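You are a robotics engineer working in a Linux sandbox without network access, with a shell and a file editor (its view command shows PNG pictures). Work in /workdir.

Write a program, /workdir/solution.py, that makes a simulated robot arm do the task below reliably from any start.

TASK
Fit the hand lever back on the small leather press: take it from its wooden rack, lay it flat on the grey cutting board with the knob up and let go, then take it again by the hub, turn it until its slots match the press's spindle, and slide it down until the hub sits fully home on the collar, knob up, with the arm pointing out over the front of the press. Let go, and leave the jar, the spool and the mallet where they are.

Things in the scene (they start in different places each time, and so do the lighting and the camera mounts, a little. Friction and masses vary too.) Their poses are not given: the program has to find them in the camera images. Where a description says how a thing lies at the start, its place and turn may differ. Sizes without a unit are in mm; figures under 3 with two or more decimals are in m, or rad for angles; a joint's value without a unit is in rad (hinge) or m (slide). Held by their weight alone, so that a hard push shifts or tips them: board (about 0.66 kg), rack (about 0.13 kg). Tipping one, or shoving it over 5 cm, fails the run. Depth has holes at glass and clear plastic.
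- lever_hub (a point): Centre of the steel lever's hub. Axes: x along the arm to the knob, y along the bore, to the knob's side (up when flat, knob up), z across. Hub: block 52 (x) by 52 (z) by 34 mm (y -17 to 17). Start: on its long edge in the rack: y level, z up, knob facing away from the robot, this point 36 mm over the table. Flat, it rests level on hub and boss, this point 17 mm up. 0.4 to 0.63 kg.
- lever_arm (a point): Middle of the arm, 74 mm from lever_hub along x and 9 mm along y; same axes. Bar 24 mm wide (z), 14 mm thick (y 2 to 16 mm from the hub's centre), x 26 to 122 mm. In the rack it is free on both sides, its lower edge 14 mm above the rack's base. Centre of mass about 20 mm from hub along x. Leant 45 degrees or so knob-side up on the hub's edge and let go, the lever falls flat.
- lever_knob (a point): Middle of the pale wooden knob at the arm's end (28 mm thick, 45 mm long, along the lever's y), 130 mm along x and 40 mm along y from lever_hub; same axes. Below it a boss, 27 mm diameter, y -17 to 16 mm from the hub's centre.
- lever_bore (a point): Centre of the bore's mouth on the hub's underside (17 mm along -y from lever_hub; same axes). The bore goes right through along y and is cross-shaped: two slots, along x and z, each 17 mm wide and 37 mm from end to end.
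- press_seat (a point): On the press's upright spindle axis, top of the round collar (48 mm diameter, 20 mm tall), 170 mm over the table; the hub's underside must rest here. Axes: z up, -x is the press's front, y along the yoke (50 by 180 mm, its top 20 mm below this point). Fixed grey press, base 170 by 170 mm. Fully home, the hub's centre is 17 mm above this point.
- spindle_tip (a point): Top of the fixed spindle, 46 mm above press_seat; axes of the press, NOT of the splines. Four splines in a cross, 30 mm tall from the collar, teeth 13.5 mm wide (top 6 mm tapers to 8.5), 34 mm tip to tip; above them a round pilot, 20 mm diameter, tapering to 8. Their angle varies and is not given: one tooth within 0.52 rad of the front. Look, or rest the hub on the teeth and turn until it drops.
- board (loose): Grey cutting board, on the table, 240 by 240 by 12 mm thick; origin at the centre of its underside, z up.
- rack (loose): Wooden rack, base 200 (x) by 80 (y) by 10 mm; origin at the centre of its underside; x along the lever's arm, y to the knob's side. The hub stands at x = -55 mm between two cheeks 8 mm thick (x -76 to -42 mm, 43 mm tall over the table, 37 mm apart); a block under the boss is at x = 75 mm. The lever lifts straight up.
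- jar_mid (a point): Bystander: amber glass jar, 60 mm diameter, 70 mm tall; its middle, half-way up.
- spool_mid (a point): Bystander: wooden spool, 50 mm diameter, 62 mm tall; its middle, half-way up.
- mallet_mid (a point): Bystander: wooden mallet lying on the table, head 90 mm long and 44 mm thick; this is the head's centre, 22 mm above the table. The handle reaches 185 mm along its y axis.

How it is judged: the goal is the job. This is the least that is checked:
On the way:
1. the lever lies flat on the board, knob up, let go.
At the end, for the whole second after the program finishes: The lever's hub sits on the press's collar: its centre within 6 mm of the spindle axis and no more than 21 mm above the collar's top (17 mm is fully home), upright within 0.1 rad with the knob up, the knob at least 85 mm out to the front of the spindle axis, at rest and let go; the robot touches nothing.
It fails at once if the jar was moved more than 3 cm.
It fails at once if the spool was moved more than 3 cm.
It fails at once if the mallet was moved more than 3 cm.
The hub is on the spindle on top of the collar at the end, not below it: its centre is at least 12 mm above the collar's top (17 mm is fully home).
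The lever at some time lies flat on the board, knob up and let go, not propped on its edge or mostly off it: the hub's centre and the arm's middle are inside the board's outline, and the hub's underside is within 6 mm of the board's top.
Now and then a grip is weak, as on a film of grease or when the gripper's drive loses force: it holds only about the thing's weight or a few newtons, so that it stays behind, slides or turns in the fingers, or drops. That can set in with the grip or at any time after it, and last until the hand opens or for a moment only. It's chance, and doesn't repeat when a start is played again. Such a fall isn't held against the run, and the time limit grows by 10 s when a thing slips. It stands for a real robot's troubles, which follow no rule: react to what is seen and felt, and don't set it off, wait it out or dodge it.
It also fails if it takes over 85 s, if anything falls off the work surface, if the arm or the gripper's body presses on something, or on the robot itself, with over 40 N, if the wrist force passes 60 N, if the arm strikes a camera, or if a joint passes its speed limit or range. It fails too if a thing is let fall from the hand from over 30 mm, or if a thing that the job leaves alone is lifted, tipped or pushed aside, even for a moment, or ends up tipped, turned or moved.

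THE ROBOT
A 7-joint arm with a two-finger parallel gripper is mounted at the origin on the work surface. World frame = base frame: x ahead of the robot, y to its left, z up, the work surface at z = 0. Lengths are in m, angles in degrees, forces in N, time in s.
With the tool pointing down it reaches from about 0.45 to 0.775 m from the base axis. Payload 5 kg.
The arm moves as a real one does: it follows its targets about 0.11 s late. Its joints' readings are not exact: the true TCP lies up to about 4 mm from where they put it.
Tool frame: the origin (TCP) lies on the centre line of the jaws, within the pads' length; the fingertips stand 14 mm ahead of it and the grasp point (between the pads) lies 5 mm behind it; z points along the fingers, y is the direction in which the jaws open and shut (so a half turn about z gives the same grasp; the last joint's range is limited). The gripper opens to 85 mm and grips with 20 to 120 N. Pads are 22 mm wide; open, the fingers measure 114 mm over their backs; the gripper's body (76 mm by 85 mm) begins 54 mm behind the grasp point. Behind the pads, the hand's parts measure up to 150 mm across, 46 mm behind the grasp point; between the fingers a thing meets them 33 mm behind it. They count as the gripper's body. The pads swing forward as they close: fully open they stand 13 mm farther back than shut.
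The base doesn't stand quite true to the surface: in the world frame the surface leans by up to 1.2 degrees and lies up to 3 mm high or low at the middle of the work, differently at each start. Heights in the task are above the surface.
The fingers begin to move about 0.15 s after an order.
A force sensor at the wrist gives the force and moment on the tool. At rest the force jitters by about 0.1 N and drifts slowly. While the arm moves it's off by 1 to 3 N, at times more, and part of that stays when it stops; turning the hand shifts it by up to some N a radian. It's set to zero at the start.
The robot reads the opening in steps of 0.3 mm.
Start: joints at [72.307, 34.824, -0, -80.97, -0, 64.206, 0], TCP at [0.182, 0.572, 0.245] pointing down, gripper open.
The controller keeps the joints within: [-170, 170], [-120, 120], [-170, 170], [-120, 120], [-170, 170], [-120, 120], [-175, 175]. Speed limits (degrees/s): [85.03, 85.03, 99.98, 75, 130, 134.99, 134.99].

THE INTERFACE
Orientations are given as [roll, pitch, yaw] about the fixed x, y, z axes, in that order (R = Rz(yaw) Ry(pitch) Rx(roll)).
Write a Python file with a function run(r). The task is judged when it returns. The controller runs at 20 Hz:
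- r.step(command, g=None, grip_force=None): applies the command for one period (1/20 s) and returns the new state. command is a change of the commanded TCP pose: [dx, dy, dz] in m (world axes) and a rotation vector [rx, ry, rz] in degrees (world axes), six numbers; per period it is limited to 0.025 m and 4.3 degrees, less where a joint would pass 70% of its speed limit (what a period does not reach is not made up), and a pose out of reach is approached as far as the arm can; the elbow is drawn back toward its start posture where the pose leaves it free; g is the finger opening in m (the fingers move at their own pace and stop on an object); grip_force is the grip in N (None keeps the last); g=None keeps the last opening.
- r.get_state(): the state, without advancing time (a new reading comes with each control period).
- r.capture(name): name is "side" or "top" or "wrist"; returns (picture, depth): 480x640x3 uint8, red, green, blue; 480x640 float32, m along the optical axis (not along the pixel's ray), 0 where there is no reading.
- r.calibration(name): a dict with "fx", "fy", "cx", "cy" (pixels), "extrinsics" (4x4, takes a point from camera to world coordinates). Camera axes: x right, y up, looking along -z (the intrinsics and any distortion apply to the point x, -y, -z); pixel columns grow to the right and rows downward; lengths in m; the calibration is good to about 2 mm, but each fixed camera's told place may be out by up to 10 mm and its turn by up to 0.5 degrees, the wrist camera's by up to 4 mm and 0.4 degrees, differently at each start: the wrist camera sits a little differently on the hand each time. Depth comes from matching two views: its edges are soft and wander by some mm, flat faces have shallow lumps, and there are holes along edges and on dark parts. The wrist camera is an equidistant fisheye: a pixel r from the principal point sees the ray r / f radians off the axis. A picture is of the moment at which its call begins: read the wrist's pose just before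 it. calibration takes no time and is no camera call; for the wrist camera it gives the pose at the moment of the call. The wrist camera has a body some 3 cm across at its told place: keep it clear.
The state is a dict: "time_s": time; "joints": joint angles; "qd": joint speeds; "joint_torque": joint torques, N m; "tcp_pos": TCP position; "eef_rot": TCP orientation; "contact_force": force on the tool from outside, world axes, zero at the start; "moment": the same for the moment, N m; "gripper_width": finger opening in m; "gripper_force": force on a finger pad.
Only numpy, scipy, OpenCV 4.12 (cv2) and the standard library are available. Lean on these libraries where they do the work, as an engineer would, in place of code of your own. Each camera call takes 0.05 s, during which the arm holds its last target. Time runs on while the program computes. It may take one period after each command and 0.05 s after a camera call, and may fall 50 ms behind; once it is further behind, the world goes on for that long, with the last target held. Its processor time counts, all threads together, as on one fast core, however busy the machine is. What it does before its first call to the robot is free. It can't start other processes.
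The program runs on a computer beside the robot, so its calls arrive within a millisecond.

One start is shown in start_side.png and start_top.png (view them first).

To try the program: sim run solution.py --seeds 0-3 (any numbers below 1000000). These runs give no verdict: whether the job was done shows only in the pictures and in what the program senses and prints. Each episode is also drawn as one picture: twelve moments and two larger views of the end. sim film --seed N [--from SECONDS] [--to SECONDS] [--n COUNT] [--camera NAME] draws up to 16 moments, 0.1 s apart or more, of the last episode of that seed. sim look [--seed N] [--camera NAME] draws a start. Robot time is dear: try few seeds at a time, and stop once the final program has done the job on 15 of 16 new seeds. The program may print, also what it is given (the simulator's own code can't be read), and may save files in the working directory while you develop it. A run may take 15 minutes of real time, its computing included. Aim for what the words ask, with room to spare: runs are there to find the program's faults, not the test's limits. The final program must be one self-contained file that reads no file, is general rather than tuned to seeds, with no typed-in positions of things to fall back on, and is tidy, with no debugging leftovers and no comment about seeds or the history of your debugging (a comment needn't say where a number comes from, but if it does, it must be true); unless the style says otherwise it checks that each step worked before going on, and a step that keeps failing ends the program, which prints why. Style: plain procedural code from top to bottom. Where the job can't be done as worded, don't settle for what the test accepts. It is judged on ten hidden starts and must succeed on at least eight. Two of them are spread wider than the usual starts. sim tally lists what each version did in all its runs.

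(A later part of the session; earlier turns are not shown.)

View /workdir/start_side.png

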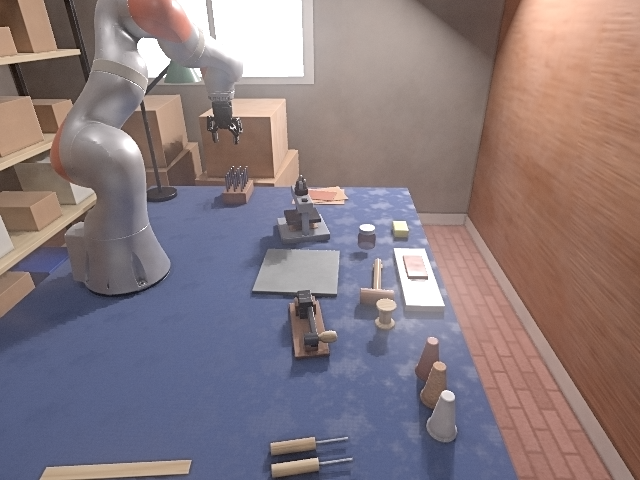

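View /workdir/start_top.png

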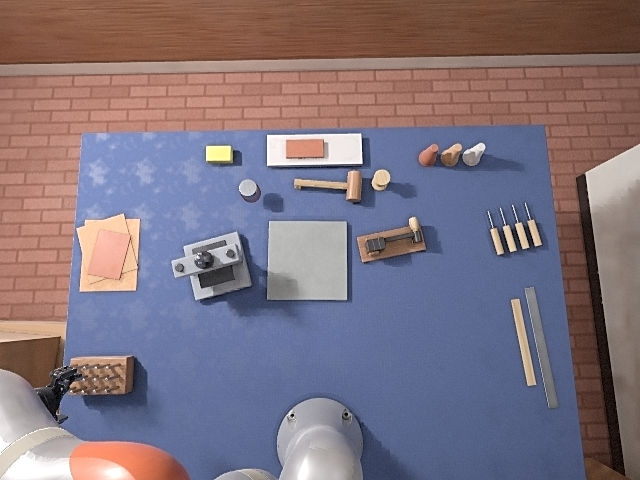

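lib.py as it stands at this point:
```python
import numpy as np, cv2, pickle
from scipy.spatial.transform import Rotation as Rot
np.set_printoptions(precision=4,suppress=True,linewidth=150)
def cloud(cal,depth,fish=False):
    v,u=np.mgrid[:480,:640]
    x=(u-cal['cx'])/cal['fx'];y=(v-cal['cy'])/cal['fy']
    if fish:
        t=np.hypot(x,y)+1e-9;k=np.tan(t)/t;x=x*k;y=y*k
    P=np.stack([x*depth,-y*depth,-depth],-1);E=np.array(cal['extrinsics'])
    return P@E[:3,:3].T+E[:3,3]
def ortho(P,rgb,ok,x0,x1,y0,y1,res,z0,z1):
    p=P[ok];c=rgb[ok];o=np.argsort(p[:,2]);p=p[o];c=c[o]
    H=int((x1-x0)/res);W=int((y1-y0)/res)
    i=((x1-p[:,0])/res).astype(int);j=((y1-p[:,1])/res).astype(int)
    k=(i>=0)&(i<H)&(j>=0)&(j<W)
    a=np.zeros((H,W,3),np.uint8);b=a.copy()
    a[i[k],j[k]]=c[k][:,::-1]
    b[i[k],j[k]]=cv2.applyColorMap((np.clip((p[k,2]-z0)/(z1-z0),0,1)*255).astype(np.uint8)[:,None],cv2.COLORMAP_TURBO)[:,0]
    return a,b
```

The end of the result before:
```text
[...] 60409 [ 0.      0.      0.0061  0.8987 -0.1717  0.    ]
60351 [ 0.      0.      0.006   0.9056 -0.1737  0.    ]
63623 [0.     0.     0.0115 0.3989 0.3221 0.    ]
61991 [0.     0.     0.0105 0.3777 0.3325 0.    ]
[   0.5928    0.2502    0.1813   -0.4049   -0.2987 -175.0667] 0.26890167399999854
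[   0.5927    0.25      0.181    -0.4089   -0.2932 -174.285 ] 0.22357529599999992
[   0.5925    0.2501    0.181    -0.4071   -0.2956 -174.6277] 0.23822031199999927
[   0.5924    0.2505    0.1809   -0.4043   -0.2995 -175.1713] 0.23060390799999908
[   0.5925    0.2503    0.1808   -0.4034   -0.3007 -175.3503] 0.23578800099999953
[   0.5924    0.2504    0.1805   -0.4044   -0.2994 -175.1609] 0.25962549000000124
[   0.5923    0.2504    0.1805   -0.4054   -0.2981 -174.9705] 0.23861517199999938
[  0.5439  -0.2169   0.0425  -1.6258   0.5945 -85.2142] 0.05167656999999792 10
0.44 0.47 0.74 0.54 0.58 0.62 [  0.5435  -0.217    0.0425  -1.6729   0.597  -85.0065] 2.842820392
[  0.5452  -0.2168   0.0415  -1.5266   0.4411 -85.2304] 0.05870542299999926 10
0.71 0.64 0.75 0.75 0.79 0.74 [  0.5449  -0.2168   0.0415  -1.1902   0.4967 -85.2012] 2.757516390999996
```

```bash
cd /workdir; cat > wrap.py <<'E'

import pickle as _pk, os as _os
_run = run
_FAULT = None
class _R:
    def __init__(s, r): s.r=r; s.log=[]; s.caps=[]; s.ph=''; s.fault=_FAULT
    def get_state(s): return s.r.get_state()
    def calibration(s,n): return s.r.calibration(n)
    def capture(s,n):
        st=s.r.get_state(); c=s.r.calibration(n); o=s.r.capture(n); s.caps.append((n,st,c)+tuple(o)); return o
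    def step(s,c,g=None,f=None):
        if s.fault: c,g,f=s.fault(s,c,g,f)
        st=s.r.step(c,g,f); s.log.append((s.ph,st)); return st
def _d(o):
    if isinstance(o,np.ndarray) and o.shape==(4,4): return str(np.r_[1000*o[:3,3],Rot.from_matrix(o[:3,:3]).as_euler('xyz',degrees=True)].round(1).tolist())
    if isinstance(o,np.ndarray): return 'arr'
    if isinstance(o,tuple): return ' '.join(_d(x) for x in o)
    return str(o)
def run(r):
    R=_R(r)
    def tr(n):
        f=globals()[n]
        def w(*a,**k):
            R.ph=n; o=f(*a,**k); print('%.1f'%r.get_state()['time_s'],n,_d(o)); return o
        globals()[n]=w
    for n in _TRACE.split(): tr(n)
    try: _run(R)
    finally:
        k='%08d'%(abs(R.caps[0][2]['extrinsics'][0][3])*1e8%1e8); print('log',k)
        _pk.dump((R.log,R.caps),open(f'/workdir/d/r{k}.pkl','wb'))
_TRACE='survey see_lever see_grip see_spindle lay_on_board slide_onto_spindle free_hand see_lever_on_press'
E
cat > show.py <<'E'
from lib import *
import sys
log,caps=pickle.load(open(f'd/r{sys.argv[1]}.pkl','rb'))
I=[]
for c in caps:
    im=c[3][:,:,::-1].copy();cv2.putText(im,'%.1f'%c[1]['time_s'],(5,25),0,.8,(0,255,255),2);I.append(cv2.resize(im,(480,360),interpolation=cv2.INTER_AREA))
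while len(I)%4: I.append(I[0]*0)
cv2.imwrite('m.png',np.vstack([np.hstack(I[i:i+4]) for i in range(0,len(I),4)]))
if len(sys.argv)>2:
  for ph,s in log[::int(sys.argv[4])]:
    if float(sys.argv[2])<=s['time_s']<=float(sys.argv[3]): print('%.2f'%s['time_s'],ph[:8],(s['tcp_pos']*1000).round(1),s['contact_force'].round(1),s['moment'].round(2),round(s['gripper_width']*1000,1),round(s['gripper_force']))
E
cat solution.py wrap.py > dev.py; sim run dev.py --seeds 0; python3 show.py 36579261 8 60 4
```

View /workdir/m.png

```text
seed 0: ran (24.85 s, 2.03 s of it while the program computed)
  peaks (forces smoothed over 0.04 s; joint_speed as a share of its limit): {'wrist_N': 62.57, 'joint_speed': 0.46}
  printed:
    1.5 survey [0.0, 0.0, 9.3, 0.7, 0.1, -0.0] [432.0, 20.0, 0.0, 0.0, 0.0, 6.0] [604.0, 256.0, 170.0, 0.0, 0.0, -18.0] [557.0, -209.0, 35.9, 0.0, 0.0, -90.0]
    5.9 see_lever [545.1, -213.1, 42.1, -1.2, 0.6, -84.6]
    10.0 see_grip [45.5, 9.4, 3.9, -178.7, -0.0, -0.5]
    13.3 see_grip [45.3, 9.4, 3.9, -178.8, -0.0, -0.4]
    18.6 lay_on_board None
    21.9 see_lever [485.6, -28.5, 36.9, 89.7, -0.3, 81.0]
    True (np.float64(0.013530534242464915), np.float64(15.005527853809077)) 12
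    Stopped: the hand bumped into something
    log 36579261
seed 0 drawn, picture: /workdir/pics/film_14_0.png
1 run
8.07 see_leve [ 558.4 -257.1   44.5] [ 0.2 -4.9 -0.1] [-0.19 -0.03 -0.04] 36.2 0
8.28 see_leve [ 558.6 -257.2   44.7] [-0.9 -4.4  6.2] [ 0.09  0.22 -0.01] 11.8 99
8.47 see_leve [ 558.6 -257.2   44.7] [-0.9 -4.8  6.6] [ 0.02  0.15 -0.01] 11.8 99
8.68 see_leve [ 558.1 -257.    48.3] [ 0.1 -5.3 -7.5] [-0.33 -0.1  -0.04] 11.8 98
8.88 see_leve [ 558.1 -257.3   67.5] [-0.2 -5.1 -6.4] [-0.31 -0.09 -0.05] 11.8 98
9.07 see_leve [ 558.  -257.5   90.3] [-0.2 -5.4 -5.2] [-0.32 -0.1  -0.04] 11.8 98
9.28 see_leve [ 557.9 -257.7  113.1] [ 0.2 -5.  -5.2] [-0.31 -0.1  -0.04] 11.8 98
9.47 see_leve [ 557.8 -257.9  131.9] [ 0.1 -5.3 -3.8] [-0.31 -0.1  -0.05] 11.8 98
9.68 see_leve [ 557.8 -257.9  135.6] [ 0.  -5.2 -5.5] [-0.32 -0.09 -0.05] 11.8 98
10.14 lay_on_b [ 557.6 -257.3  135.7] [ 0.  -5.7 -5.9] [-0.4  -0.12 -0.05] 11.8 98
10.34 lay_on_b [ 556.  -245.   135.4] [ 0.2 -6.1 -6.2] [-0.36 -0.22 -0.04] 11.8 98
10.54 lay_on_b [ 552.6 -221.8  134.9] [ 2.1 -5.2 -5.1] [-0.25 -0.4  -0.03] 11.8 98
10.74 lay_on_b [ 548.1 -198.7  134.4] [ 2.  -5.2 -5.3] [-0.2  -0.59 -0.02] 11.8 98
10.94 lay_on_b [ 542.6 -176.1  134. ] [ 2.2 -4.4 -6.4] [-0.14 -0.76 -0.02] 11.8 98
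11.14 lay_on_b [ 536.2 -154.2  133.4] [ 0.8 -3.1 -6. ] [-0.07 -0.91 -0.01] 11.8 98
11.34 lay_on_b [ 529.  -132.9  132.9] [ 1.6 -2.5 -6.7] [ 0.   -1.05 -0.  ] 11.8 98
11.54 lay_on_b [ 521.  -112.3  132.4] [ 1.8 -2.9 -7.8] [ 0.07 -1.18  0.  ] 11.8 98
11.74 lay_on_b [512.2 -92.3 131.9] [ 2.1 -3.1 -6.5] [ 0.13 -1.29 -0.  ] 11.8 98
11.94 lay_on_b [502.6 -73.1 131.5] [ 2.2 -1.3 -6.8] [ 0.19 -1.38  0.  ] 11.8 98
12.14 lay_on_b [492.3 -54.6 131. ] [ 1.2 -0.7 -6.9] [ 0.23 -1.47 -0.01] 11.8 98
12.34 lay_on_b [481.4 -36.9 130.4] [ 0.3  0.6 -5.9] [ 0.27 -1.54 -0.01] 11.8 98
12.54 lay_on_b [469.9 -20.  129.9] [-0.3  1.2 -5.4] [ 0.29 -1.6  -0.03] 11.8 98
12.74 lay_on_b [458.1  -4.4 129.4] [-1.5  0.3 -5.1] [ 0.35 -1.66 -0.06] 11.8 98
12.94 lay_on_b [452.    3.1 129.2] [-1.3  0.4 -5.4] [ 0.33 -1.68 -0.05] 11.8 98
13.36 see_grip [451.7   3.5 129.3] [-1.1 -0.1 -5.1] [ 0.29 -1.69 -0.  ] 11.8 98
13.56 see_grip [451.8   3.6 125. ] [-1.3  0.2 -3.8] [ 0.28 -1.6  -0.02] 11.8 98
13.76 see_grip [451.8   3.6 105.7] [-1.1 -0.1 -4.8] [ 0.3  -1.69 -0.03] 11.8 98
13.96 see_grip [451.8   3.8  83.1] [-2.3 -0.2 -5.2] [ 0.31 -1.75 -0.03] 11.8 98
14.16 see_grip [451.8   3.8  71.8] [-1.2  0.4 -5.8] [ 0.31 -1.74 -0.02] 11.8 98
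14.36 see_grip [451.8   3.8  71.2] [-1.2  0.  -4.9] [ 0.3  -1.67 -0.02] 11.8 98
14.56 see_grip [451.8   3.8  69.4] [-1.1 -0.  -5. ] [ 0.3  -1.69 -0.02] 11.8 98
14.76 see_grip [451.9   3.9  67. ] [-1.2  0.1 -5.1] [ 0.3  -1.69 -0.02] 11.8 98
14.96 see_grip [451.9   3.9  64.6] [-1.2  0.  -5. ] [ 0.3  -1.69 -0.02] 11.8 98
15.16 see_grip [451.9   3.9  62.2] [-1.5  0.2 -5.2] [ 0.3  -1.69 -0.02] 11.8 98
15.36 see_grip [451.9   3.9  59.8] [-1.  -0.1 -5.3] [ 0.3  -1.69 -0.02] 11.8 98
15.56 see_grip [451.9   3.9  57.4] [-1.2 -0.3 -5.1] [ 0.3  -1.69 -0.02] 11.8 98
15.76 see_grip [451.8   4.   56.3] [ 0.5  2.6 10.7] [-0.02  0.69 -0.37] 11.8 100
15.96 see_grip [451.9   3.9  55.7] [-1.1  0.2 -3.2] [ 0.18 -1.33 -0.03] 35.9 1
16.16 see_grip [452.    3.9  55.7] [-1.4  0.2 -3.4] [ 0.17 -1.32 -0.03] 35.9 1
16.36 see_grip [455.1   4.2  55.8] [-1.6 -0.6 -3.4] [ 0.11 -1.3   0.  ] 35.9 1
16.56 see_grip [463.9   5.1  55.8] [-1.6 -0.3 -3.6] [ 0.12 -1.34  0.01] 35.9 1
16.76 see_grip [473.4   6.   55.8] [-1.6  0.1 -3.4] [ 0.11 -1.35  0.01] 35.9 1
16.96 see_grip [483.    7.   55.9] [-1.5 -0.6 -3.4] [ 0.1  -1.32  0.01] 35.9 1
17.16 see_grip [492.4   8.   56. ] [-1.5  0.3 -2.4] [ 0.07 -1.28  0.01] 35.9 1
17.36 see_grip [501.7   9.1  56.1] [-1.3 -0.4 -3. ] [ 0.07 -1.31  0.01] 35.9 1
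17.56 see_grip [506.3   9.6  56.2] [-1.1  0.  -0. ] [ 0.07 -0.84 -0.  ] 35.9 0
17.76 see_grip [506.5   9.7  56.3] [-1.4 -0.1  0.1] [ 0.08 -0.84 -0.  ] 35.9 0
17.96 see_grip [506.3   9.6  64.6] [-1.7  1.2 -1.2] [ 0.09 -0.93 -0.01] 35.9 0
18.16 see_grip [506.4   9.2 103.6] [-1.6 -0.4 -0. ] [ 0.07 -0.81 -0.01] 35.9 0
18.36 see_grip [506.3   9.  134.7] [-1.1 -0.1  3. ] [ 0.07 -0.75 -0.01] 35.9 0
18.56 see_grip [506.1   8.9 138.2] [-1.3 -0.   0.5] [ 0.07 -0.82 -0.01] 35.9 0
18.76 see_grip [506.    9.  138.2] [-0.8 -0.1  0.4] [ 0.07 -0.84 -0.  ] 41.9 0
18.96 see_grip [504.6  10.5 138.9] [-0.6  0.5 -0.2] [ 0.08 -0.83  0.  ] 70.9 0
19.16 see_grip [501.9  13.3 140.5] [-1.3 -0.3  0.1] [ 0.07 -0.78 -0.01] 85.0 0
19.36 see_grip [499.2  16.3 142. ] [-0.2 -0.6 -1.9] [ 0.06 -0.74  0.  ] 85.0 0
19.56 see_grip [496.4  19.1 143.4] [ 0.7 -0.9 -1.2] [ 0.05 -0.7  -0.  ] 85.0 0
19.76 see_grip [493.6  21.9 144.9] [ 0.5 -1.  -0.8] [ 0.03 -0.66  0.  ] 85.0 0
19.96 see_grip [490.8  24.7 146.4] [ 1.4 -1.7 -0.5] [ 0.01 -0.61  0.01] 85.0 0
20.16 see_grip [488.   27.5 147.9] [ 1.6 -2.8 -0.8] [-0.03 -0.55  0.01] 85.0 0
20.36 see_grip [485.2  30.1 149.4] [ 1.1 -2.7 -1.3] [-0.06 -0.49  0.  ] 85.0 0
20.56 see_grip [482.3  32.9 150.9] [ 2.  -2.8 -1.1] [-0.07 -0.43  0.  ] 85.0 0
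20.76 see_grip [479.5  35.6 152.4] [ 1.1 -3.6 -1.8] [-0.1  -0.34 -0.01] 85.0 0
20.96 see_grip [476.6  38.1 153.9] [ 1.7 -4.5 -0.3] [-0.12 -0.27 -0.02] 85.0 0
21.16 see_grip [473.7  40.8 155.3] [ 1.6 -4.6  0.1] [-0.15 -0.18 -0.03] 85.0 0
21.36 see_grip [470.8  43.3 156.8] [ 0.5 -4.7  0.7] [-0.16 -0.09 -0.03] 85.0 0
21.56 see_grip [468.4  45.4 158.1] [-0.8 -4.6 -0.2] [-0.17  0.01 -0.06] 85.0 0
21.76 see_grip [467.9  45.8 158.3] [ 0.1 -4.9  0. ] [-0.16 -0.01 -0.05] 85.0 0
22.13 see_leve [468.   45.6 158.1] [-0.  -4.5  0.8] [-0.15  0.01 -0.05] 85.0 0
22.33 see_leve [473.2  32.3 142.7] [ 0.6 -2.4  2.4] [-0.08  0.02 -0.04] 80.1 0
22.53 see_leve [483.9  -3.3 103.6] [-0.  -6.6 -2. ] [-0.29 -0.01 -0.06] 80.1 0
22.73 see_leve [486.9 -16.5  89.4] [-0.7 -5.4 -0.2] [-0.2   0.02 -0.05] 80.1 0
22.93 see_leve [487.1 -16.8  88.9] [-0.6 -4.8  0.3] [-0.18  0.03 -0.05] 80.1 0
23.13 see_leve [487.3 -16.9  83.8] [-0.5 -4.9  1. ] [-0.18  0.02 -0.04] 80.1 0
23.33 see_leve [487.4 -16.8  69.6] [-0.6 -4.8  0.2] [-0.18  0.03 -0.05] 80.1 0
23.53 see_leve [487.5 -16.8  54.2] [-0.4 -4.4 -0.6] [-0.18  0.03 -0.05] 80.1 0
23.73 see_leve [487.5 -16.7  41.5] [-0.7 -5.2 -0.5] [-0.19  0.03 -0.05] 80.1 0
23.93 see_leve [487.5 -16.8  39. ] [-0.5 -5.1 -0.1] [-0.18  0.03 -0.05] 80.1 0
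24.13 see_leve [487.6 -16.7  39. ] [-0.5 -5.  -0. ] [-0.18  0.02 -0.04] 80.1 0
24.33 see_leve [487.6 -16.7  39. ] [-0.5 -5.1 -0. ] [-0.18  0.03 -0.04] 52.8 0
24.53 see_leve [487.8 -16.8  39.4] [-4.2 -5.6 25. ] [-0.22  1.    0.02] 50.2 101
24.73 see_leve [487.5 -16.7  40.5] [-1.3 -5.1 -3.1] [-0.19  0.07 -0.04] 50.2 104
```

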